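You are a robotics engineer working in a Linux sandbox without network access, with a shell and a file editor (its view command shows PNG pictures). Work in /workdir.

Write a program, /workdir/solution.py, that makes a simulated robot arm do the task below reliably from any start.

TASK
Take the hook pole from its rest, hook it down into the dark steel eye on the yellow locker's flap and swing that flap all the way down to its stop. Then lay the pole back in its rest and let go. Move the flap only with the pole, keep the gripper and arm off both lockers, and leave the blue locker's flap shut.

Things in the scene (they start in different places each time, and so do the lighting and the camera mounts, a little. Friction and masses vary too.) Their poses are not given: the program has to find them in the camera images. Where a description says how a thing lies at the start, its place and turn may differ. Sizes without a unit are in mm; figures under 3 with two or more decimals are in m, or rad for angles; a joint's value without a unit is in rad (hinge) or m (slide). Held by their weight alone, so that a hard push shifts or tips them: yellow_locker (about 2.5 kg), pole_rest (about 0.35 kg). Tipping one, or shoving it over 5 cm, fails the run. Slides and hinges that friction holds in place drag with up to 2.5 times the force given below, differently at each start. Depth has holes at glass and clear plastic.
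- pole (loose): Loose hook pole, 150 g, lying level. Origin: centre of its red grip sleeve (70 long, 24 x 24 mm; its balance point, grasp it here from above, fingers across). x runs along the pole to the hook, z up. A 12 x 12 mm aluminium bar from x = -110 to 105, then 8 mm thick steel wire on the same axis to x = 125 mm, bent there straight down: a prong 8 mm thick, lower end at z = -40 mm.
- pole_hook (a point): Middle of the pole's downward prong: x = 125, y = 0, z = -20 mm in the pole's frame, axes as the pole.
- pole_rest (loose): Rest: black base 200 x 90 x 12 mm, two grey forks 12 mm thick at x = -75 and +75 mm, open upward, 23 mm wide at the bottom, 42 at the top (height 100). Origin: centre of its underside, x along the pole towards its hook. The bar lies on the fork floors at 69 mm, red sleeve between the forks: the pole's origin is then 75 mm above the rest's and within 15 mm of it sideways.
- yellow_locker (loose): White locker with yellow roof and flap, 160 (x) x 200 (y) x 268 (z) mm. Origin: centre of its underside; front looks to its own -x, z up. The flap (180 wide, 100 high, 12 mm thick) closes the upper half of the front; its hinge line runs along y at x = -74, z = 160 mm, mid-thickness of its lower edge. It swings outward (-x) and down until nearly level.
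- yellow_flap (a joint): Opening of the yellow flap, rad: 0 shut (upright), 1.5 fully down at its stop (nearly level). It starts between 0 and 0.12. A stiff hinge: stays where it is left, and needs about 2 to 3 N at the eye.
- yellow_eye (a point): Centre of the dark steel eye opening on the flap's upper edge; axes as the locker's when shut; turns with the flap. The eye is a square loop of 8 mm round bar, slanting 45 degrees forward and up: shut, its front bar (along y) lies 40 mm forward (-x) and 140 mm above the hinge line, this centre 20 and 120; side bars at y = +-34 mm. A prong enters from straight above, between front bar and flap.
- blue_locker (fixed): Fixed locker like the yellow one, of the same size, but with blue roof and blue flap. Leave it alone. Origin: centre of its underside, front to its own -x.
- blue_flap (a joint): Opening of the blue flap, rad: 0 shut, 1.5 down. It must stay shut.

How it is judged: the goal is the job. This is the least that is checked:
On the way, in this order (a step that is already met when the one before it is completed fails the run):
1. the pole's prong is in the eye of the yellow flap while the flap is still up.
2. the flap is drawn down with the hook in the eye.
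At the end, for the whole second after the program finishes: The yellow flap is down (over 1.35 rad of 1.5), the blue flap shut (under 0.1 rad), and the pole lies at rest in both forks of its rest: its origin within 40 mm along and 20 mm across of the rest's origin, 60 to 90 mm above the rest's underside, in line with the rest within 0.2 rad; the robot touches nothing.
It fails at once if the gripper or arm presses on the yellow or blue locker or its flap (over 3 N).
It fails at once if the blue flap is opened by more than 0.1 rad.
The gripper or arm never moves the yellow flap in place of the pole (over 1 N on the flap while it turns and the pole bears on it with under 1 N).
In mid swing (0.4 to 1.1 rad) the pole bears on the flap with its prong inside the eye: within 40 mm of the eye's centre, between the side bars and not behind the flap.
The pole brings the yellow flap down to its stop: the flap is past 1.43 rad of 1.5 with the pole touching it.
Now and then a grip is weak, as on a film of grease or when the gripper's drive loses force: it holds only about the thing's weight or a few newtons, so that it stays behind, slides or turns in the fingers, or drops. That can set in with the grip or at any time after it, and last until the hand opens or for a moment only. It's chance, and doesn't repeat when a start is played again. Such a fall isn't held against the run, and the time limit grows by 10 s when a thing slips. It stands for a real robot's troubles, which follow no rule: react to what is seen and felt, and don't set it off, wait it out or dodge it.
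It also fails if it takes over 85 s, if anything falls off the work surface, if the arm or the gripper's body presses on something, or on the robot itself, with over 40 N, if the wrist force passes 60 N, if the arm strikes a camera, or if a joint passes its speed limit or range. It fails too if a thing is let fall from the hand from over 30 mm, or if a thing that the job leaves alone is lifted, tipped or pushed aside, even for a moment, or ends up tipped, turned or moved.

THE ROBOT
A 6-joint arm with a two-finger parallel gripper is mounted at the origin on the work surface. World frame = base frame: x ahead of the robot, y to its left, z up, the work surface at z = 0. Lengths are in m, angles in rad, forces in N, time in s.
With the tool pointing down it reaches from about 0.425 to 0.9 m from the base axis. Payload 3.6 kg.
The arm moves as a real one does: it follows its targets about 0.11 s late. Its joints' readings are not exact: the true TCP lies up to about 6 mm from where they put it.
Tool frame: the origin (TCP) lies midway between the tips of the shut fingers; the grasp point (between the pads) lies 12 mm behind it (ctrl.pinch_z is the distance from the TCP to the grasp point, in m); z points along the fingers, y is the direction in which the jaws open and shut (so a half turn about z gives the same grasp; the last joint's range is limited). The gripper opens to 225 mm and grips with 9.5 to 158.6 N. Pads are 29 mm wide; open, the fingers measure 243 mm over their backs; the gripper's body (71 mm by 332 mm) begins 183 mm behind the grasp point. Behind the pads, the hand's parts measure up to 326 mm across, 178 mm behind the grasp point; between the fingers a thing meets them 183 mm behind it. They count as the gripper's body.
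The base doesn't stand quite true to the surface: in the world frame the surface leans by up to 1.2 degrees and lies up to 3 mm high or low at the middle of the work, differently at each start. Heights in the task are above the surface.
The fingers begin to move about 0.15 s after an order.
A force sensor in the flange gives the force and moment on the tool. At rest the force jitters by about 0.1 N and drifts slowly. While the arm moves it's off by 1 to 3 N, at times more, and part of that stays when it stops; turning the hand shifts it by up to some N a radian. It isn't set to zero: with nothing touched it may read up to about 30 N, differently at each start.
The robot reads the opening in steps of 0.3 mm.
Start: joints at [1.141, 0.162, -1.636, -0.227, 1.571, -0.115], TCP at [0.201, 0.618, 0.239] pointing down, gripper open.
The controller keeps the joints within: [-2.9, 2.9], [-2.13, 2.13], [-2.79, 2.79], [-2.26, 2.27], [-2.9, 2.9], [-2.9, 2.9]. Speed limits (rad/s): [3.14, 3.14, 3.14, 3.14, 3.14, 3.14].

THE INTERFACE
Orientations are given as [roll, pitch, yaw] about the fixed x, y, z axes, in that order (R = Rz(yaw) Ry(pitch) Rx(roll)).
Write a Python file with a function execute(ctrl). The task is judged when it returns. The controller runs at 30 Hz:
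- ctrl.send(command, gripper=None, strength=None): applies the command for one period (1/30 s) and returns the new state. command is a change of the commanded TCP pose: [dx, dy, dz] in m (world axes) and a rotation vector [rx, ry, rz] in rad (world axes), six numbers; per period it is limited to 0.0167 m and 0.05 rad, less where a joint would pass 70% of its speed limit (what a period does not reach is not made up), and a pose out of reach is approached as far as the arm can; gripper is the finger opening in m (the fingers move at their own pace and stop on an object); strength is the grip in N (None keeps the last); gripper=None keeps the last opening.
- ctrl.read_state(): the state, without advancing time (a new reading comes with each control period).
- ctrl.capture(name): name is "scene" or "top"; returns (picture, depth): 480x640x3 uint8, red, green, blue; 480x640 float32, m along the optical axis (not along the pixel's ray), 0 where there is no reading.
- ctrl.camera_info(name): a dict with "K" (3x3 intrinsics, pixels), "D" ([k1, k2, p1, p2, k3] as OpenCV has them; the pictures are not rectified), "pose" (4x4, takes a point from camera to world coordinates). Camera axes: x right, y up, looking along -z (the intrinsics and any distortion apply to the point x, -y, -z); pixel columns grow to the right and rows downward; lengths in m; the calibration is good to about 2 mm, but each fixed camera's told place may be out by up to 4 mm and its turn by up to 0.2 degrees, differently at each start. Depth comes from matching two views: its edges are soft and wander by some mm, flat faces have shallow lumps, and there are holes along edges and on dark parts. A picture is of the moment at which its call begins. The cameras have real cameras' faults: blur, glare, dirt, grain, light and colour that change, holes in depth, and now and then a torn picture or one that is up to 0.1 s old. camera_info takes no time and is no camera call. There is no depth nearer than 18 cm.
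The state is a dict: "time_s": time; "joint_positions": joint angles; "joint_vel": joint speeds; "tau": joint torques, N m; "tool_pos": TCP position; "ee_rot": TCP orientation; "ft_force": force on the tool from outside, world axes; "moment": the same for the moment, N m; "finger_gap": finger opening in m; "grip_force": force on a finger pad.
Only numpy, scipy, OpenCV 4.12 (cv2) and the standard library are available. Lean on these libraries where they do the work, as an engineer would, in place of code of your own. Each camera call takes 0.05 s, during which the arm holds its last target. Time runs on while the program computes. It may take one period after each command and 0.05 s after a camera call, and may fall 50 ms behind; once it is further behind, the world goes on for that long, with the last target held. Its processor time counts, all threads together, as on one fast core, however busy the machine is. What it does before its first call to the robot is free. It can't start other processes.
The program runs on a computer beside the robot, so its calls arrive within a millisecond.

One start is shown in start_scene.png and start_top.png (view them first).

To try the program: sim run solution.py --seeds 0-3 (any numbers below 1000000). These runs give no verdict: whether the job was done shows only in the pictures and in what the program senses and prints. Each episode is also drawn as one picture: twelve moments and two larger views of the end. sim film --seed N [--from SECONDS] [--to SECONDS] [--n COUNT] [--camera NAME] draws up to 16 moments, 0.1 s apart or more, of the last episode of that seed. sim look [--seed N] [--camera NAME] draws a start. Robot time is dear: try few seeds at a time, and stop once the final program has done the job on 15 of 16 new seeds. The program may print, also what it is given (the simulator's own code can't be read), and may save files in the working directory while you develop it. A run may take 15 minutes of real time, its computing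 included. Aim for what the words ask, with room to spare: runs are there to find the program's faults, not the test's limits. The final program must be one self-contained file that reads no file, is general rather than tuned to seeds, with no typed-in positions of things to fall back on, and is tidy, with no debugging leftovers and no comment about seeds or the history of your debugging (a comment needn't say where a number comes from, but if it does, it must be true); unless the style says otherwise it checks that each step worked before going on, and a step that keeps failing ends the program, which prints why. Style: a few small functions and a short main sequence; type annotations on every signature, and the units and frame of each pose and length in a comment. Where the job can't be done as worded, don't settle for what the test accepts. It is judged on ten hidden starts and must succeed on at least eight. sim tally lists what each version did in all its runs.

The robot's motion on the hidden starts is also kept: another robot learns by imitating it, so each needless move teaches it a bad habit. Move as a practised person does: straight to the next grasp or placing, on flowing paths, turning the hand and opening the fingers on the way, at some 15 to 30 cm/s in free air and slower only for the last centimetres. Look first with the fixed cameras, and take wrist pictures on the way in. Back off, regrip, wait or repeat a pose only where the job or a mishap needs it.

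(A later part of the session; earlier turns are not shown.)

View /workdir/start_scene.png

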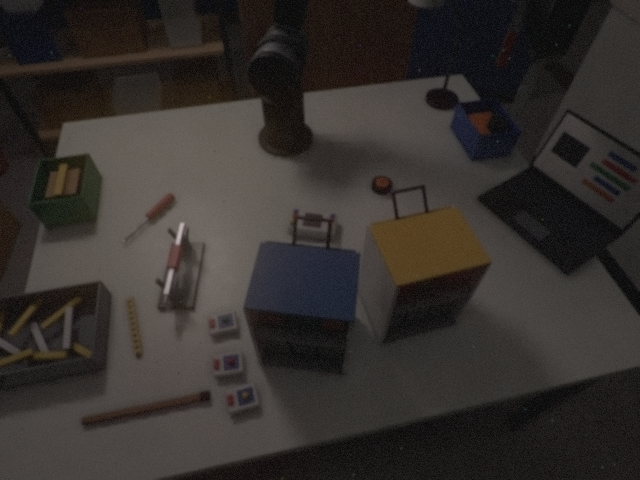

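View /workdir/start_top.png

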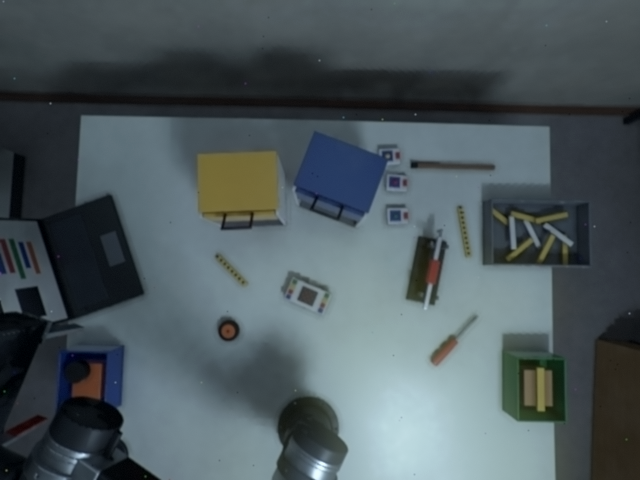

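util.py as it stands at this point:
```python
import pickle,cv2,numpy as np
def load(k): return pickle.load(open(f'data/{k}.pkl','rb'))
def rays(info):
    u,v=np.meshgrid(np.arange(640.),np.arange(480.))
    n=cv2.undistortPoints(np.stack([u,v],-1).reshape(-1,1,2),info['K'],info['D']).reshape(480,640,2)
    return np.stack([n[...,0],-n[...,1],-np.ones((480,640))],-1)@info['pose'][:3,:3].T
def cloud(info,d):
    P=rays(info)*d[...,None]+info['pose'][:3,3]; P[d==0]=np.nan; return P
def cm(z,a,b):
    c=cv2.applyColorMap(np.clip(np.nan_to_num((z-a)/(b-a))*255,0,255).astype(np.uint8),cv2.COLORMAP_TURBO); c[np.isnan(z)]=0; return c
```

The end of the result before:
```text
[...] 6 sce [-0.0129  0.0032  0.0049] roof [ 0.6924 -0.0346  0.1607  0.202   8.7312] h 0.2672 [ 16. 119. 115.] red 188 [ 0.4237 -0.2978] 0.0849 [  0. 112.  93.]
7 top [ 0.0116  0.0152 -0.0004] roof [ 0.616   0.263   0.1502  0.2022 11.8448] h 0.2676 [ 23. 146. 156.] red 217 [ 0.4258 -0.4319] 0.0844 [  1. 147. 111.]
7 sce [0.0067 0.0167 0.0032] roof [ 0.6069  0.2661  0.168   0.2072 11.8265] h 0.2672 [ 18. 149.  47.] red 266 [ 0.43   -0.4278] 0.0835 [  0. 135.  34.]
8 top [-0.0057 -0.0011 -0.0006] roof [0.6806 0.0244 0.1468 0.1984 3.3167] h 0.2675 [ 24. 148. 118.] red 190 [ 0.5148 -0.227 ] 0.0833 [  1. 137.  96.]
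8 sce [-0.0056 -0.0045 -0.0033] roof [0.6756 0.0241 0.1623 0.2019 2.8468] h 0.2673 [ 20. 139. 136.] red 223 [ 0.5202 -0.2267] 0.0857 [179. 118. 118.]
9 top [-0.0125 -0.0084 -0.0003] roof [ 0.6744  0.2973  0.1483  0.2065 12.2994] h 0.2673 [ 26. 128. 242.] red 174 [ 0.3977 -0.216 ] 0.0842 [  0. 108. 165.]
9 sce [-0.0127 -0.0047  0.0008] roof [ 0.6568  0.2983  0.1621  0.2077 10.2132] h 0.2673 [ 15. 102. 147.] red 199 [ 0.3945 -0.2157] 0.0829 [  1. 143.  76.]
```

```bash
cd /workdir; cat > probe.py <<'E'
import numpy as np, pickle
from scipy.spatial.transform import Rotation as Rot
def execute(ctrl):
    s=ctrl.read_state(); p=s['tool_pos'].copy(); R=Rot.from_euler('xyz',s['ee_rot']); log=[]
    def go(q,yaw,T,pitch=0,g=None):
        nonlocal p,R
        R1=Rot.from_euler('z',yaw)*Rot.from_euler('y',pitch)*Rot.from_euler('x',np.pi)
        rv=(R1*R.inv()).as_rotvec(); d=np.array(q)-p; n=int(T*30); t=np.linspace(0,1,n+1); w=np.diff(t*t*(3-2*t))
        for a in w:
            s=ctrl.send(np.r_[d*a,rv*a],gripper=g); p=p+d*a; log.append((s,p))
        R=R1
        for _ in range(8): s=ctrl.send(np.zeros(6)); log.append((s,p))
        print(np.round(q,3),s['tool_pos'].round(3),s['ee_rot'].round(2),s['joint_positions'].round(2),s['ft_force'].round(1))
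    go([.38,.35,.38],.7,1.5,g=.06)
    go([.45,0,.38],0,1.5,g=.03)
    go([.43,0,.14],0,1.2)
    go([.33,0,.14],0,1.2)
    go([.33,0,.14],0,1.0,pitch=.3)
    pickle.dump(log,open('/workdir/probe.pkl','wb'))
E
sim run probe.py --seeds 0-0 --film; ls pics
```

```text
seed 0: ran (9.03 s)
  peaks (forces smoothed over 0.04 s; joint_speed as a share of its limit): {'wrist_N': 5.31, 'joint_speed': 0.28}
  printed:
    [0.38 0.35 0.38] [0.38 0.35 0.38] [-3.14  0.    0.7 ] [ 0.6  -0.16 -1.54  0.19  1.57 -0.1 ] [ 10.1  12.4 -22.9]
    [0.45 0.   0.38] [0.449 0.001 0.38 ] [ 3.14  0.   -0.  ] [-0.17 -0.32 -1.65  0.23  1.57 -0.17] [ 11.9   8.6 -22.6]
    [0.43 0.   0.14] [0.432 0.    0.142] [ 3.14 -0.    0.  ] [-0.17 -0.29 -2.35 -0.5   1.57 -0.17] [ 12.1   8.  -22.3]
    [0.33 0.   0.14] [0.33  0.    0.141] [ 3.14 -0.   -0.  ] [-0.23 -0.62 -2.49 -0.3   1.57 -0.23] [ 12.3   8.2 -22.2]
    [0.33 0.   0.14] [0.33 0.   0.14] [-3.14  0.3   0.  ] [-0.17 -0.28 -2.18 -0.03  1.52 -0.16] [ 11.8   8.6 -24.3]
seed 0 drawn, picture: /workdir/pics/film_11_0.png
1 run
film_11_0.png
```

View /workdir/pics/film_11_0.png

```bash
cd /workdir; cat > kin.py <<'E'
import pickle,numpy as np
from scipy.optimize import least_squares
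np.set_printoptions(precision=3,suppress=True,linewidth=170)
log=pickle.load(open('probe.pkl','rb'))
q=np.array([s['joint_positions'] for s,_ in log]);p=np.array([s['tool_pos'] for s,_ in log])
a=q[:,1];b=q[:,1]-q[:,2];c=b+q[:,3]
r=p[:,0]*np.cos(q[:,0])+p[:,1]*np.sin(q[:,0])
A=np.c_[np.sin(a),np.cos(a),np.sin(b),np.cos(b),np.sin(c),np.cos(c)]
x=np.linalg.lstsq(A,r,rcond=None)[0];print(x,np.abs(A@x-r).max())
A=np.c_[A,np.ones(len(a))];x=np.linalg.lstsq(A,p[:,2],rcond=None)[0];print(x)
for s,c in log[::4]: print('%.2f'%s['time_s'],(s['tool_pos']-c)*1e3,s['ft_force'],s['moment'],'%.4f'%s['finger_gap'],s['grip_force'])
E
python3 kin.py
```

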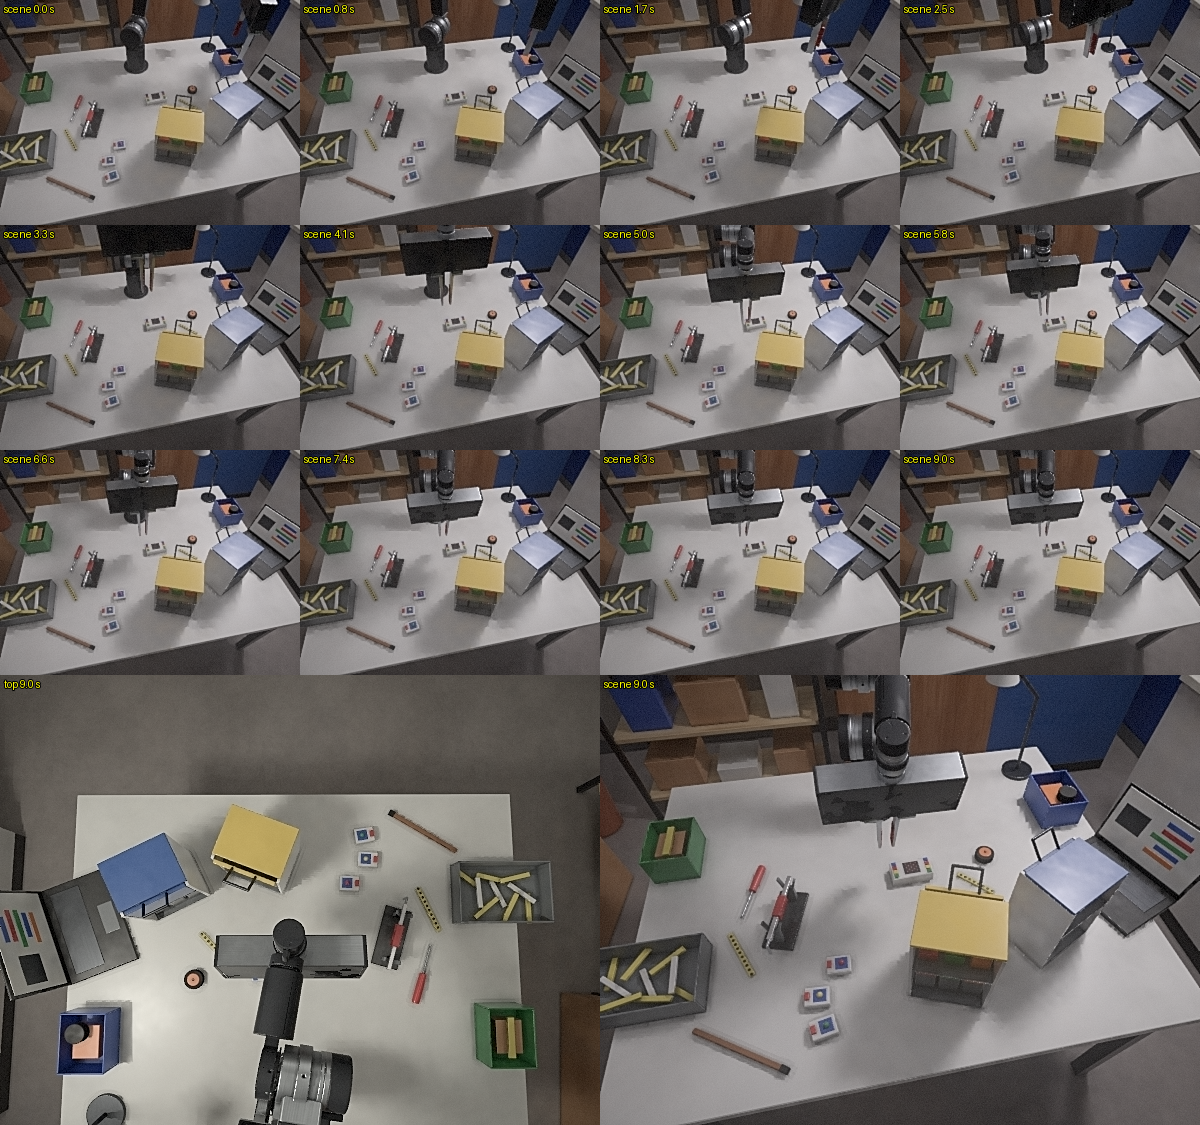

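```text
[ 0.429  0.     0.345 -0.     0.241  0.387] 3.170382422901241e-05
[-0.     0.429 -0.     0.345 -0.396  0.241  0.288]
0.03 [-0.276  0.388 -0.218] [  7.265  13.59  -22.171] [ 0.349 -0.42  -0.146] 0.2249 0.0
0.17 [-5.027  8.842 -3.464] [  5.406  16.457 -23.647] [ 0.657 -0.222 -0.13 ] 0.2244 0.0
0.30 [-9.371 17.569 -5.256] [  5.112  15.723 -22.249] [ 0.559 -0.235 -0.136] 0.2102 0.0
0.43 [-13.072  22.053  -8.889] [  5.968  14.233 -22.792] [ 0.454 -0.281 -0.148] 0.1925 0.0
0.57 [-15.452  26.127 -10.824] [  6.892  15.46  -24.443] [ 0.421 -0.329 -0.147] 0.1746 0.0
0.70 [-16.822  28.533 -11.944] [  6.728  14.326 -21.473] [ 0.419 -0.403 -0.148] 0.1564 0.0
0.83 [-18.652  27.187 -15.793] [  6.28   12.058 -23.111] [ 0.218 -0.335 -0.151] 0.1384 0.0
0.97 [-18.911  25.102 -17.473] [  7.65   12.073 -23.389] [ 0.27  -0.449 -0.151] 0.1204 0.0
1.10 [-17.047  22.513 -15.839] [  9.551  12.24  -22.42 ] [ 0.204 -0.491 -0.156] 0.1025 0.0
1.23 [-14.086  18.062 -13.382] [ 10.028  11.844 -22.14 ] [ 0.136 -0.52  -0.171] 0.0845 0.0
1.37 [-9.949 11.786 -9.981] [ 10.306  12.6   -22.279] [ 0.079 -0.553 -0.147] 0.0665 0.0
1.50 [-4.255  3.94  -4.866] [ 11.258  10.957 -21.769] [ 0.008 -0.592 -0.145] 0.0605 0.0
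1.63 [-0.819  0.2   -1.215] [ 10.517  11.677 -21.959] [ 0.171 -0.5   -0.137] 0.0600 0.0
1.77 [-0.406  0.111 -0.313] [ 10.058  12.389 -22.94 ] [ 0.239 -0.429 -0.135] 0.0600 0.0
1.90 [-1.279  6.842  0.374] [  9.836  14.227 -24.013] [ 0.469 -0.362 -0.128] 0.0600 0.0
2.03 [-1.107 18.122  4.767] [ 10.422  15.238 -20.263] [ 0.529 -0.364 -0.13 ] 0.0496 0.0
2.17 [-2.992 25.83   4.132] [  9.448  13.764 -23.118] [ 0.409 -0.347 -0.128] 0.0331 0.0
2.30 [-3.993 31.707  4.24 ] [ 10.282  13.93  -21.687] [ 0.338 -0.354 -0.117] 0.0301 0.0
2.43 [-4.586 35.279  4.32 ] [ 11.23   12.218 -23.276] [ 0.263 -0.367 -0.124] 0.0301 0.0
2.57 [-4.796 36.581  4.364] [ 11.333  10.554 -21.798] [ 0.179 -0.381 -0.121] 0.0301 0.0
2.70 [-4.638 35.586  4.348] [ 11.515  10.769 -23.374] [ 0.094 -0.369 -0.115] 0.0301 0.0
2.83 [-4.119 32.305  4.289] [ 12.236   9.687 -22.44 ] [ 0.02  -0.375 -0.111] 0.0301 0.0
2.97 [-3.739 26.722  4.263] [ 13.324   8.286 -21.861] [-0.051 -0.467 -0.102] 0.0301 0.0
3.10 [-5.065 19.165  3.747] [ 13.023   7.833 -21.039] [-0.129 -0.384 -0.099] 0.0301 0.0
3.23 [-5.756  9.547  0.983] [ 12.531   5.676 -22.235] [-0.192 -0.378 -0.102] 0.0301 0.0
3.37 [-3.529  1.66   0.1  ] [ 12.033   6.436 -22.412] [-0.074 -0.395 -0.094] 0.0301 0.0
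3.50 [-1.65   0.596  0.347] [ 11.895   8.55  -22.394] [ 0.085 -0.354 -0.084] 0.0301 0.0
3.63 [-0.052  0.396  5.294] [ 10.885   8.19  -24.6  ] [ 0.094 -0.263 -0.089] 0.0301 0.0
3.77 [ 4.439 -0.085 17.926] [ 13.26    7.595 -19.687] [ 0.075 -0.468 -0.087] 0.0301 0.0
3.90 [ 5.079 -0.074 24.906] [ 12.527   7.593 -21.421] [ 0.081 -0.38  -0.092] 0.0301 0.0
4.03 [ 5.668 -0.153 30.297] [ 11.507   8.362 -20.473] [ 0.078 -0.359 -0.092] 0.0301 0.0
4.17 [ 5.888 -0.142 32.561] [ 11.898   6.763 -21.866] [ 0.095 -0.356 -0.092] 0.0301 0.0
4.30 [ 5.68  -0.142 32.465] [ 12.805   7.7   -23.223] [ 0.078 -0.383 -0.094] 0.0301 0.0
4.43 [ 5.902 -0.218 30.759] [ 11.358   8.326 -22.771] [ 0.093 -0.317 -0.086] 0.0301 0.0
4.57 [ 5.215 -0.199 23.765] [ 12.582   8.293 -24.326] [ 0.089 -0.308 -0.095] 0.0301 0.0
4.70 [ 4.184 -0.196 13.562] [ 11.727   7.614 -24.103] [ 0.097 -0.309 -0.083] 0.0301 0.0
4.83 [ 2.959 -0.122  4.724] [ 12.081   8.014 -23.491] [ 0.083 -0.328 -0.085] 0.0301 0.0
4.97 [1.921 0.017 2.587] [ 12.188   8.17  -22.23 ] [ 0.087 -0.335 -0.083] 0.0301 0.0
5.10 [2.899 0.113 1.491] [ 12.22    8.138 -21.94 ] [ 0.092 -0.394 -0.092] 0.0301 0.0
5.23 [ 7.404  0.009 -0.428] [ 13.321   7.712 -23.259] [ 0.086 -0.461 -0.096] 0.0301 0.0
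5.37 [11.16  -0.064  0.185] [ 13.075   8.125 -22.164] [ 0.082 -0.44  -0.089] 0.0301 0.0
5.50 [12.662  0.054  0.396] [ 12.205   7.695 -22.561] [ 0.085 -0.406 -0.091] 0.0301 0.0
5.63 [13.736  0.027  0.679] [ 11.844   8.491 -22.329] [ 0.086 -0.373 -0.092] 0.0301 0.0
5.77 [13.432  0.015  0.75 ] [ 12.603   7.751 -22.319] [ 0.09  -0.331 -0.097] 0.0301 0.0
5.90 [11.861  0.019  0.781] [ 11.858   7.077 -21.735] [ 0.071 -0.294 -0.1  ] 0.0301 0.0
6.03 [8.995 0.023 0.775] [ 11.842   8.215 -22.233] [ 0.089 -0.268 -0.089] 0.0301 0.0
6.17 [4.518 0.102 0.615] [ 11.037   8.011 -22.01 ] [ 0.085 -0.23  -0.094] 0.0301 0.0
6.30 [0.843 0.158 0.559] [ 11.656   7.979 -22.474] [ 0.081 -0.292 -0.093] 0.0301 0.0
6.43 [0.331 0.176 0.549] [ 12.346   8.132 -22.358] [ 0.085 -0.359 -0.098] 0.0301 0.0
6.57 [-0.031  0.26   0.335] [ 12.498   7.746 -22.074] [ 0.073 -0.416 -0.091] 0.0301 0.0
6.70 [-2.9    0.878 -2.317] [ 11.12    8.549 -23.637] [ 0.112 -0.254 -0.105] 0.0301 0.0
6.83 [-2.002  0.202 -1.28 ] [ 11.666   8.002 -22.239] [ 0.061 -0.559 -0.103] 0.0301 0.0
6.97 [-2.026  0.179 -1.149] [ 11.443   7.99  -22.806] [ 0.062 -0.79  -0.121] 0.0301 0.0
7.10 [-2.091  0.161 -1.042] [ 11.965   8.584 -22.883] [ 0.062 -1.089 -0.139] 0.0301 0.0
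7.23 [-2.137  0.16  -0.94 ] [ 12.379   8.763 -23.971] [ 0.055 -1.39  -0.167] 0.0301 0.0
7.37 [-2.186  0.152 -0.869] [ 12.462   8.263 -24.227] [ 0.037 -1.626 -0.165] 0.0301 0.0
7.50 [-1.568  0.011 -0.415] [ 12.716   8.037 -24.384] [ 0.045 -1.767 -0.179] 0.0301 0.0
7.63 [-0.672  0.123  0.116] [ 11.887   8.299 -24.289] [ 0.059 -1.708 -0.192] 0.0301 0.0
```

```bash
cd /workdir; cat > nominal.py <<'E'
import numpy as np, cv2
from scipy.interpolate import BSpline
from scipy.optimize import least_squares
from scipy.spatial.transform import Rotation as Rot
from scipy.ndimage import gaussian_filter1d
np.set_printoptions(precision=4,suppress=True,linewidth=170)
def M(x=0,y=0,z=0,roll=0,pitch=0,yaw=0):
    T=np.eye(4);T[:3,:3]=Rot.from_euler('xyz',[roll,pitch,yaw]).as_matrix();T[:3,3]=x,y,z;return T
def vec(T): return np.r_[T[:3,3],Rot.from_matrix(T[:3,:3]).as_euler('xyz')]
def loc(T,p): return (p-T[:3,3])@T[:3,:3]
def rays(info):
    u,v=np.meshgrid(np.arange(640.),np.arange(480.))
    n=cv2.undistortPoints(np.stack([u,v],-1).reshape(-1,1,2),info['K'],info['D']).reshape(480,640,2)
    return np.stack([n[...,0],-n[...,1],-np.ones((480,640))],-1)@info['pose'][:3,:3].T
def survey(info,im,dp):
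    P=rays(info)*dp[...,None]+info['pose'][:3,3]
    p=P[::6,::6].reshape(-1,3); p=p[(abs(p[:,2])<.04)&(abs(p[:,0]-.5)<.35)&(abs(p[:,1])<.5)]
    A=np.c_[p[:,:2],np.ones(len(p))]
    c=least_squares(lambda c:A@c-p[:,2],np.zeros(3),loss='cauchy',f_scale=.003).x
    W=M(z=c[2],roll=c[1],pitch=-c[0]); P=loc(W,P); h=P[...,2]
    hsv=cv2.cvtColor(cv2.GaussianBlur(im,(3,3),0),cv2.COLOR_RGB2HSV)
    y=(hsv[...,0]>8)&(hsv[...,0]<40)&(hsv[...,1]>50)&(abs(h-.268)<.012)
    nl,l,st,_=cv2.connectedComponentsWithStats(cv2.morphologyEx(y.astype(np.uint8),cv2.MORPH_OPEN,np.ones((3,3))))
    q=P[l==1+st[1:,4].argmax()]
    r=cv2.minAreaRect(q[:,:2].astype(np.float32)); yaw=(np.radians(r[2])+np.pi/4)%(np.pi/2)-np.pi/4
    L=M(*r[0],yaw=yaw); L=L@M(x=np.percentile(loc(L,q)[:,0],99)-.078)
    e=loc(L@M(x=-.074,z=.16),P.reshape(-1,3)); e=e[(abs(e[:,1])<.025)&(e[:,0]<-.025)&(e[:,0]>-.08)&(e[:,2]>.12)&(e[:,2]<.16)]
    th=np.arcsin(-np.median(e[:,0])/.1456)-.278
    red=((hsv[...,0]<10)|(hsv[...,0]>165))&(hsv[...,1]>70)&(abs(h-.08)<.02)&(P[...,0]>.3)&(P[...,0]<.8)&(abs(P[...,1])<.5)
    c=np.median(P[red],0); c=P[red&(np.linalg.norm(P-c,axis=-1)<.05)].mean(0)
    b=P[(np.linalg.norm(P-c,axis=-1)<.14)&(abs(h-.08)<.02)]
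    vx,vy,x0,y0=cv2.fitLine(b[:,:2].astype(np.float32),cv2.DIST_WELSCH,.006,.001,.001).ravel()
    Pn=M(x0,y0,.075,yaw=np.arctan(vy/vx)); Pn=Pn@M(x=loc(Pn,c)[0])
    return W,L,th,Pn
class Arm:
    def __init__(s,ctrl,W):
        s.c=ctrl;s.W=W;st=ctrl.read_state();s.tool=M(z=-ctrl.pinch_z,roll=np.pi)
        s.cmd=M(*st['tool_pos'],*st['ee_rot']);s.pose=np.linalg.inv(W)@s.cmd@np.linalg.inv(s.tool)
    def step(s,T,**k):
        n=s.W@T@s.tool
        st=s.c.send(np.r_[n[:3,3]-s.cmd[:3,3],Rot.from_matrix(n[:3,:3]@s.cmd[:3,:3].T).as_rotvec()],**k);s.cmd=n;s.pose=T;return st
    def move(s,way,v=.28,vend=.06,**k):
        c=np.array([vec(T) for T in [s.pose]+way]);d=min(2,len(c)-1)
        t=np.r_[[0]*d,np.linspace(0,1,len(c)-d+1),[1]*d];p=BSpline(t,c,d)(np.linspace(0,1,300))
        ds=np.linalg.norm(np.diff(p,axis=0)*[1,1,1,.2,.2,.2],axis=1);left=np.cumsum(ds[::-1])[::-1]
        tt=np.r_[0,np.cumsum(ds/np.minimum(v,vend+4*left))];ts=np.arange(-.2,tt[-1]+.23,1/30)
        p=gaussian_filter1d(np.stack([np.interp(ts,tt,a) for a in p.T],1),2.5,axis=0,mode='nearest');p[-1]=c[-1]
        for a in p: st=s.step(M(*a),**k)
        return st
    def wait(s,n,**k):
        for _ in range(n): st=s.step(s.pose,**k)
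        return st
def execute(ctrl):
    def snap(tag):
        ctrl.mark(tag); ctrl.capture('scene');ctrl.capture('top')
    ctrl.mark('start');ctrl.capture('scene')
    W,L,th,Pn=survey(ctrl.camera_info('top'),*ctrl.capture('top'));print(vec(L),th,vec(Pn)); ctrl.note(W=W,L=L,th=th,Pn=Pn)
    a=Arm(ctrl,W);H=L@M(x=-.074,z=.16)
    def hook(t,back,up):
        f=t+.278; return H@M(x=-.1456*np.sin(f)+back-.117,z=.1456*np.cos(f)+.008+up)
    s=a.pose[:3,3]
    a.move([M(s[0]+.08,s[1]-.12,.36,yaw=.9),M(.45,.1,.36,yaw=.3),Pn@M(z=.2),Pn@M(z=-.002)],gripper=.06)
    st=a.wait(18,gripper=0,strength=120);print(st['finger_gap'],st['grip_force']);snap('gripped')
    up=hook(th,.012,.075)
    a.move([Pn@M(z=.3),up@M(z=.01),hook(th,.012,.06)]);a.wait(4);snap('hover')
    a.move([hook(th,.012,.008)]);a.wait(4);snap('in')
    ts=np.linspace(th,1.42,30)
    a.move([hook(t,np.interp(t,[.5,1.2],[0,.012]),np.interp(t,[.3,.9],[.008,0])) for t in ts],v=.1);a.wait(4);snap('low')
    f0=ctrl.read_state()['ft_force'][2]
    for t in np.arange(1.42,1.6,.004):
        st=a.step(hook(t,.012,0))
        if st['ft_force'][2]-f0>5:break
    print('stop',t);ctrl.mark('stop')
    a.move([a.pose@M(z=.08)]);a.wait(4);snap('out')
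    a.move([Pn@M(x=-.08,z=.15),Pn@M(z=.12),Pn@M(z=.06)]);a.wait(4);snap('over')
    a.move([Pn@M(z=-.002)]);a.wait(15,gripper=.06);a.move([Pn@M(z=.12)]);snap('end')
E
cat > rec.py <<'E'
import pickle,os,sys,traceback,time
class Rec:
    def __init__(s,c): s.c=c;s.pinch_z=c.pinch_z;s.d=dict(log=[],caps=[],marks=[],notes={},info={n:c.camera_info(n) for n in('top','scene')});s.tag=''
    def send(s,cmd,gripper=None,strength=None):
        st=s.c.send(cmd,gripper=gripper,strength=strength);s.d['log'].append((st,cmd,gripper));return st
    def read_state(s): return s.c.read_state()
    def camera_info(s,n): return s.c.camera_info(n)
    def capture(s,n):
        st=s.c.read_state();r=s.c.capture(n);s.d['caps'].append((s.tag,n,st,r));return r
    def mark(s,t): s.tag=t;s.d['marks'].append((t,s.c.read_state()['time_s']))
    def note(s,**k): s.d['notes'].update(k)
    def save(s):
        os.makedirs('/workdir/runs',exist_ok=True);k=len(os.listdir('/workdir/runs'));pickle.dump(s.d,open(f'/workdir/runs/{k}.pkl','wb'));print('saved run',k)
E
(cat nominal.py | sed 's/^def execute/def main/'; cat rec.py; echo '
def execute(ctrl):
    r=Rec(ctrl)
    try: main(r)
    finally: r.save()') > dev.py; sim run dev.py --seeds 0-0 --film
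```

```text
seed 0: ran (22.12 s, 0.05 s of it while the program computed)
  peaks (forces smoothed over 0.04 s; joint_speed as a share of its limit): {'wrist_N': 11.53, 'joint_speed': 0.29}
  printed:
    [ 0.7143  0.1056  0.      0.      0.     -0.3569] 0.10450483465608329 [ 0.462  -0.3217  0.075   0.      0.     -0.2912]
    0.023529 119.7206175327301
    stop 1.528
    saved run 0
seed 0 drawn, picture: /workdir/pics/film_12_0.png
1 run
```

View /workdir/pics/film_12_0.png

```bash
cd /workdir; cat > an.py <<'E'
import sys
from util import *
from nominal import *
d=pickle.load(open(f'runs/{sys.argv[1]}.pkl','rb'));W=d['notes']['W'];L=d['notes']['L']
print(d['marks'])
for st,c,g in d['log'][::3]:
    if 8<st['time_s']<17.5: print('%.2f'%st['time_s'],loc(W@L@M(x=-.074,z=.16),st['tool_pos']),(st['ft_force']@L[:3,:3]).round(1),(st['moment']@L[:3,:3]).round(2),st['finger_gap'],round(st['grip_force']))
tiles=[]
for tag,n,st,(im,dp) in d['caps'][2:-2]:
    info=d['info'][n];Hh=M(*st['tool_pos'],*st['ee_rot'])@M(roll=np.pi)@M(z=.0115)
    q=loc(info['pose'],Hh[:3,3]);u=int(320+430*q[0]/-q[2]);v=int(240-430*q[1]/-q[2])
    P=loc(Hh,cloud(info,dp));x0=np.clip(u-80,0,480);y0=np.clip(v-80,0,320)
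    f=lambda a:cv2.resize(a[y0:y0+160,x0:x0+160],None,fx=2,fy=2,interpolation=cv2.INTER_NEAREST)
    tiles.append(np.vstack([f(im[...,::-1]),f(cm(P[...,2],-.08,.08))]))
cv2.imwrite('z.png',np.vstack([np.hstack(tiles[0::2]),np.hstack(tiles[1::2])]))
E
python3 an.py 0
```

View /workdir/z.png

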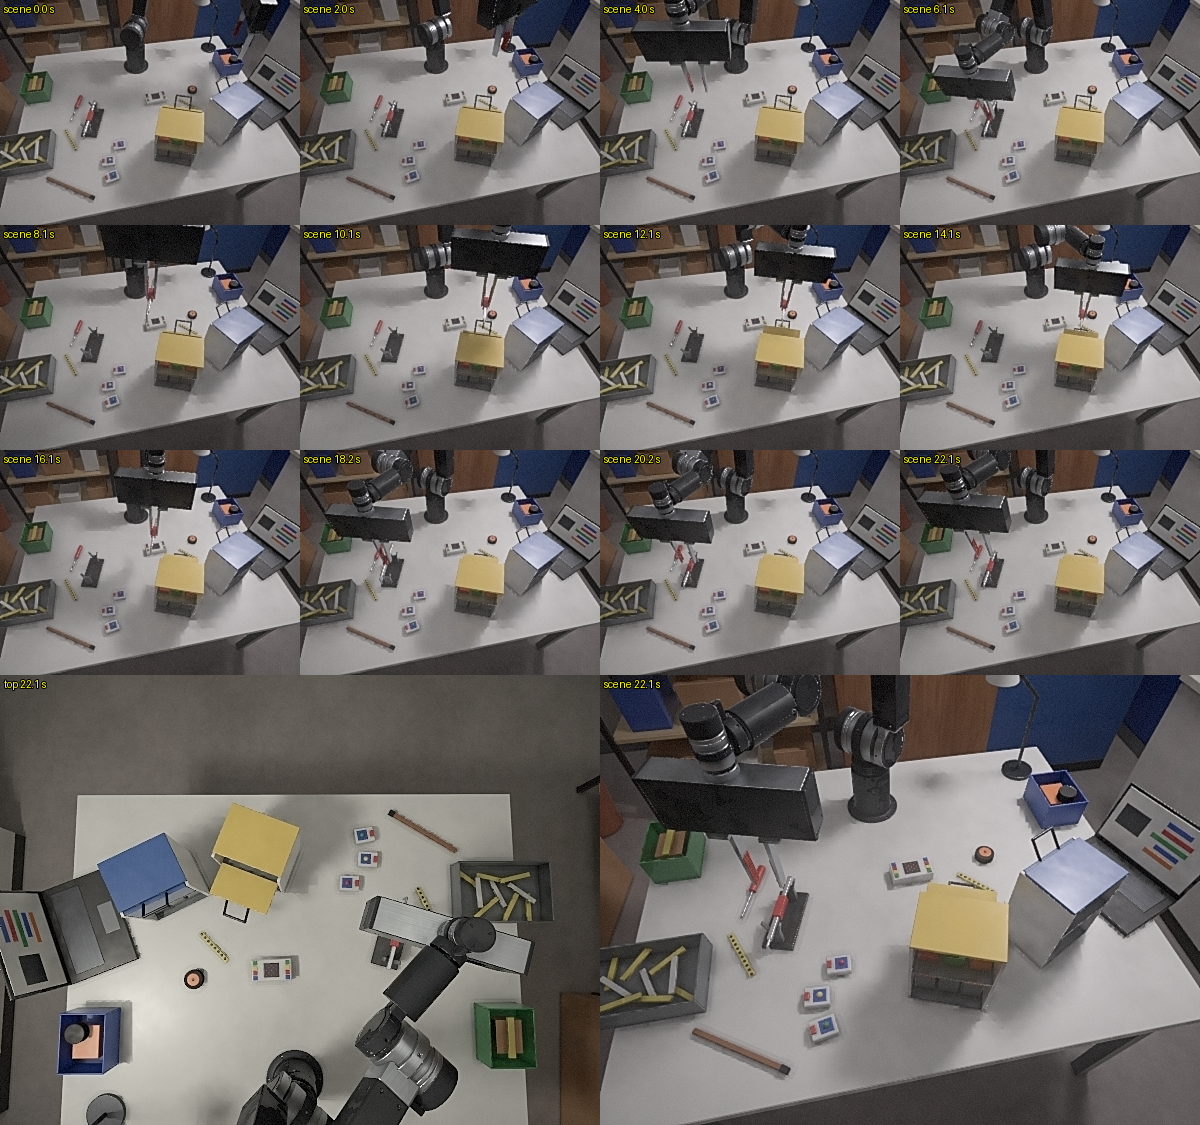

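```text
[('start', 0.0), ('gripped', 5.7167), ('hover', 9.15), ('in', 10.2167), ('low', 12.9833), ('stop', 14.0167), ('out', 15.0833), ('over', 18.1833), ('end', 20.7167)]
8.08 [-0.11   -0.1669  0.2062] [  9.6  10.4 -24.2] [ 0.13 -0.34 -0.07] 0.023529 120
8.18 [-0.1189 -0.1404  0.2073] [  8.8  10.1 -23.3] [ 0.11 -0.29 -0.07] 0.023529 120
8.28 [-0.1284 -0.1142  0.206 ] [  8.8   9.5 -25.2] [ 0.06 -0.14 -0.07] 0.023529 120
8.38 [-0.1365 -0.0879  0.2048] [  8.7   9.3 -23.2] [ 0.16 -0.29 -0.07] 0.023529 120
8.48 [-0.1439 -0.0623  0.203 ] [  8.8  10.1 -23.1] [ 0.27 -0.27 -0.08] 0.023529 120
8.58 [-0.1505 -0.0401  0.2004] [  8.8  11.4 -24.8] [ 0.36 -0.23 -0.08] 0.023529 120
8.68 [-0.1554 -0.0234  0.1971] [  8.7  10.8 -25.7] [ 0.36 -0.17 -0.07] 0.023529 120
8.78 [-0.1573 -0.0111  0.1958] [  9.6  11.6 -24.8] [ 0.34 -0.19 -0.07] 0.023529 120
8.88 [-0.1571 -0.0033  0.1963] [  9.1  11.1 -23.1] [ 0.34 -0.27 -0.06] 0.023529 120
8.98 [-0.1578 -0.0007  0.1946] [  9.    9.5 -23.9] [ 0.15 -0.21 -0.07] 0.023529 120
9.08 [-0.1585 -0.0001  0.1934] [  8.8   9.1 -24.2] [ 0.09 -0.23 -0.06] 0.023529 120
9.28 [-0.159   0.0001  0.1925] [  9.2   9.4 -23.8] [ 0.08 -0.24 -0.07] 0.023529 120
9.38 [-0.1591  0.0002  0.1923] [  9.3   9.6 -23.7] [ 0.09 -0.24 -0.06] 0.023529 120
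9.48 [-0.159   0.0003  0.1906] [  9.6   8.9 -22. ] [ 0.   -0.3  -0.07] 0.023529 120
9.58 [-0.1589  0.0007  0.1833] [  9.4   9.7 -21.2] [ 0.11 -0.26 -0.06] 0.023529 120
9.68 [-0.159   0.0006  0.1693] [  9.9   9.6 -23.6] [ 0.12 -0.28 -0.07] 0.023529 120
9.78 [-0.1593  0.0004  0.1549] [  9.2   9.6 -25.5] [ 0.11 -0.27 -0.07] 0.023529 120
9.88 [-0.1595  0.0003  0.1447] [  9.    9.2 -25.8] [ 0.1  -0.27 -0.07] 0.023529 120
9.98 [-0.1595  0.0003  0.1395] [  8.7   9.5 -25.4] [ 0.09 -0.26 -0.07] 0.023529 120
10.08 [-0.1594  0.0004  0.1382] [  9.    9.8 -24.7] [ 0.1  -0.26 -0.06] 0.023529 120
10.18 [-0.1592  0.0005  0.1389] [  9.2   9.9 -24.1] [ 0.11 -0.25 -0.07] 0.023529 120
10.38 [-0.1593  0.0005  0.1399] [  9.1   9.5 -24.1] [ 0.09 -0.25 -0.07] 0.023529 120
10.48 [-0.1594  0.0004  0.14  ] [  9.6   9.9 -24.1] [ 0.1  -0.28 -0.07] 0.023529 120
10.58 [-0.1605  0.0005  0.1401] [ 10.4   9.6 -23.9] [ 0.09 -0.39 -0.07] 0.023529 120
10.68 [-0.1648  0.0005  0.1397] [ 11.3   9.8 -23. ] [ 0.1  -0.43 -0.07] 0.023529 120
10.78 [-0.1728  0.0004  0.138 ] [  9.2   8.7 -23.7] [ 0.08 -0.27 -0.07] 0.023529 120
10.88 [-0.1813  0.0005  0.1351] [ 13.5   9.3 -23.7] [-0.02 -1.58 -0.12] 0.023529 120
10.98 [-0.19    0.0006  0.1307] [ 13.    9.4 -23.1] [ 0.06 -1.5  -0.1 ] 0.023529 120
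11.08 [-0.1984  0.0006  0.1251] [ 12.7   9.1 -23.9] [ 0.09 -1.49 -0.08] 0.023529 120
11.18 [-0.2062  0.0005  0.1187] [ 12.1   9.8 -23.8] [ 0.09 -1.49 -0.08] 0.023529 120
11.28 [-0.2134  0.0005  0.1116] [ 12.1   9.4 -23.1] [ 0.09 -1.49 -0.08] 0.023529 120
11.38 [-0.22    0.0005  0.1041] [ 12.3   9.3 -23. ] [ 0.1  -1.5  -0.08] 0.023529 120
11.48 [-0.2258  0.0005  0.0959] [ 11.4   9.4 -22.9] [ 0.03 -1.25 -0.08] 0.023529 120
11.58 [-0.2308  0.0007  0.0876] [  7.9   9.8 -19. ] [ 0.1  -0.4  -0.08] 0.023529 120
11.68 [-0.2353  0.0007  0.0785] [  8.5   9.1 -18.7] [ 0.11 -0.37 -0.06] 0.023529 120
11.78 [-0.2393  0.0006  0.0691] [  9.    9.3 -20. ] [ 0.11 -0.36 -0.07] 0.023529 120
11.88 [-0.2426  0.0005  0.0596] [  8.    8.9 -20.5] [ 0.08 -0.16 -0.07] 0.023529 120
11.98 [-0.2457  0.0005  0.0505] [  0.9   9.6 -17.6] [ 0.13  2.07 -0.04] 0.023529 120
12.08 [-0.2478  0.0006  0.0422] [  1.2   9.7 -18.3] [ 0.05  2.03 -0.06] 0.023529 120
12.18 [-0.2492  0.0008  0.0334] [  1.2   9.7 -18.3] [ 0.08  2.06 -0.04] 0.023529 120
12.28 [-0.2501  0.0007  0.0235] [  1.8   9.9 -19.9] [ 0.12  1.81 -0.03] 0.023529 120
12.38 [-0.2502  0.0008  0.0137] [  7.3   9.7 -21.2] [ 0.06 -0.02 -0.07] 0.023529 120
12.48 [-0.2501  0.001   0.004 ] [  8.3  10.2 -20.9] [ 0.1  -0.27 -0.07] 0.023529 120
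12.58 [-0.25    0.0009 -0.0055] [  8.7  10.1 -22.1] [ 0.1  -0.3  -0.07] 0.023529 120
12.68 [-0.2499  0.0009 -0.0133] [  8.9   9.1 -22.6] [ 0.05 -0.42 -0.07] 0.023529 120
12.78 [-0.2498  0.001  -0.0181] [  9.4   9.9 -22.3] [ 0.09 -0.62 -0.07] 0.023529 120
12.88 [-0.2497  0.001  -0.02  ] [  9.5   9.7 -21.7] [ 0.08 -0.62 -0.08] 0.023529 120
12.98 [-0.2497  0.001  -0.0207] [  9.7   9.4 -21.4] [ 0.08 -0.6  -0.07] 0.023529 120
13.18 [-0.2498  0.0009 -0.0213] [  8.7   9.4 -21.7] [ 0.05 -0.39 -0.06] 0.023529 120
13.28 [-0.2497  0.0009 -0.0225] [  9.3   8.9 -21.6] [-0.01 -0.53 -0.09] 0.023529 120
13.38 [-0.2497  0.001  -0.0243] [  9.2   9.6 -21.8] [ 0.06 -0.5  -0.09] 0.023529 120
13.48 [-0.2494  0.0009 -0.0261] [  8.2  10.1 -21.5] [ 0.19 -0.4  -0.04] 0.023529 120
13.58 [-0.2492  0.001  -0.0278] [  9.1   9.7 -21.5] [ 0.12 -0.46 -0.06] 0.023529 120
13.68 [-0.2488  0.0008 -0.0296] [  8.7  10.1 -21.7] [ 0.22 -0.23 -0.03] 0.023529 120
13.78 [-0.2482  0.0006 -0.0313] [  8.5  10.1 -21.5] [ 0.2  -0.25 -0.03] 0.023529 120
13.88 [-0.2477  0.0005 -0.033 ] [  8.3   9.5 -21.7] [ 0.07 -0.25 -0.08] 0.023529 120
13.98 [-0.2471  0.0005 -0.0345] [  6.6   9.1 -16.4] [-0.05 -0.28 -0.1 ] 0.023529 120
14.08 [-0.2459  0.0011 -0.0352] [  6.3   9.2 -12.1] [-0.09 -0.54 -0.12] 0.023529 120
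14.18 [-0.2456  0.0012 -0.0353] [  6.2   9.2 -11.9] [-0.05 -0.52 -0.11] 0.023529 120
14.28 [-0.2462  0.0005 -0.0354] [ 10.9  11.8 -16.6] [ 0.75 -1.81  0.09] 0.023529 120
14.38 [-0.2494 -0.0024 -0.0292] [  8.7   8.3 -29.2] [ 0.01 -0.13 -0.07] 0.023529 120
14.48 [-0.2493 -0.0023 -0.0114] [  8.8   9.9 -24.1] [ 0.13 -0.29 -0.07] 0.023529 120
14.58 [-0.2485 -0.0016  0.0074] [  9.7  10.1 -23.6] [ 0.13 -0.3  -0.07] 0.023529 120
14.68 [-0.2482 -0.0014  0.0213] [  8.9   9.7 -22.8] [ 0.13 -0.28 -0.07] 0.023529 120
14.78 [-0.2482 -0.0014  0.0303] [  9.2   9.7 -23.3] [ 0.12 -0.27 -0.07] 0.023529 120
14.88 [-0.2477 -0.001   0.0364] [  9.2   9.1 -23.9] [ 0.12 -0.28 -0.08] 0.023529 120
14.98 [-0.2472 -0.0006  0.0396] [  8.8   9.7 -24.2] [ 0.11 -0.26 -0.07] 0.023529 120
15.08 [-0.2469 -0.0003  0.0411] [  8.7   9.8 -24.1] [ 0.1  -0.24 -0.07] 0.023529 120
15.28 [-0.2466 -0.      0.0425] [  9.3   9.7 -24.3] [ 0.11 -0.25 -0.07] 0.023529 120
15.38 [-0.2461 -0.0007  0.043 ] [  8.4  10.4 -25.1] [ 0.26 -0.14 -0.06] 0.023529 120
15.48 [-0.2426 -0.0049  0.0458] [  6.9  12.8 -25. ] [ 0.49  0.04 -0.06] 0.023529 120
15.58 [-0.2361 -0.019   0.0485] [  8.9  12.  -23.5] [ 0.49 -0.12 -0.06] 0.023529 120
15.68 [-0.2287 -0.0423  0.049 ] [  9.8  11.1 -24.6] [ 0.22 -0.17 -0.06] 0.023529 120
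15.78 [-0.2203 -0.0686  0.0496] [  9.6  10.9 -24.2] [ 0.1  -0.19 -0.07] 0.023529 120
15.88 [-0.2117 -0.0955  0.0502] [  9.9  10.5 -24.4] [ 0.1  -0.2  -0.06] 0.023529 120
15.98 [-0.203  -0.1224  0.0507] [  9.2  10.1 -24. ] [ 0.09 -0.2  -0.07] 0.023529 120
16.08 [-0.1943 -0.1493  0.0511] [ 10.2  10.1 -24.3] [ 0.1  -0.19 -0.07] 0.023529 120
16.18 [-0.1856 -0.1762  0.0515] [  9.3   9.5 -23.6] [ 0.1  -0.21 -0.08] 0.023529 120
16.28 [-0.1768 -0.203   0.0518] [  9.3   9.4 -24.4] [ 0.1  -0.19 -0.06] 0.023529 120
16.38 [-0.1682 -0.2298  0.052 ] [  9.1   9.  -24.5] [ 0.11 -0.28 -0.07] 0.023529 120
16.48 [-0.1613 -0.2565  0.0516] [  9.4  10.3 -23.9] [ 0.12 -0.22 -0.06] 0.023529 120
16.58 [-0.1563 -0.2827  0.0483] [  7.5  10.  -26.4] [ 0.11 -0.08 -0.07] 0.023529 120
16.68 [-0.1475 -0.3087  0.0479] [  7.7  10.  -24. ] [ 0.1  -0.25 -0.07] 0.023529 120
16.78 [-0.1377 -0.3347  0.0482] [  8.6  10.2 -24. ] [ 0.09 -0.26 -0.07] 0.023529 120
16.88 [-0.1277 -0.3605  0.0481] [ 10.   10.2 -23.9] [ 0.1  -0.26 -0.08] 0.023529 120
16.98 [-0.1173 -0.3862  0.0479] [  9.4  10.4 -23.7] [ 0.1  -0.26 -0.07] 0.023529 120
17.08 [-0.1063 -0.4117  0.0476] [  9.1   9.4 -22.8] [ 0.08 -0.23 -0.08] 0.023529 120
17.18 [-0.0943 -0.4366  0.0468] [  7.6  10.1 -24. ] [ 0.03 -0.2  -0.07] 0.023529 120
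17.28 [-0.0803 -0.4598  0.045 ] [  7.4   8.7 -23.1] [-0.14 -0.12 -0.08] 0.023529 120
17.38 [-0.063  -0.4773  0.0402] [  8.5   6.6 -22.8] [-0.33 -0.19 -0.08] 0.023529 120
17.48 [-0.0442 -0.4867  0.0293] [ 10.9   8.9 -23. ] [-0.13 -0.5  -0.08] 0.023529 120
```

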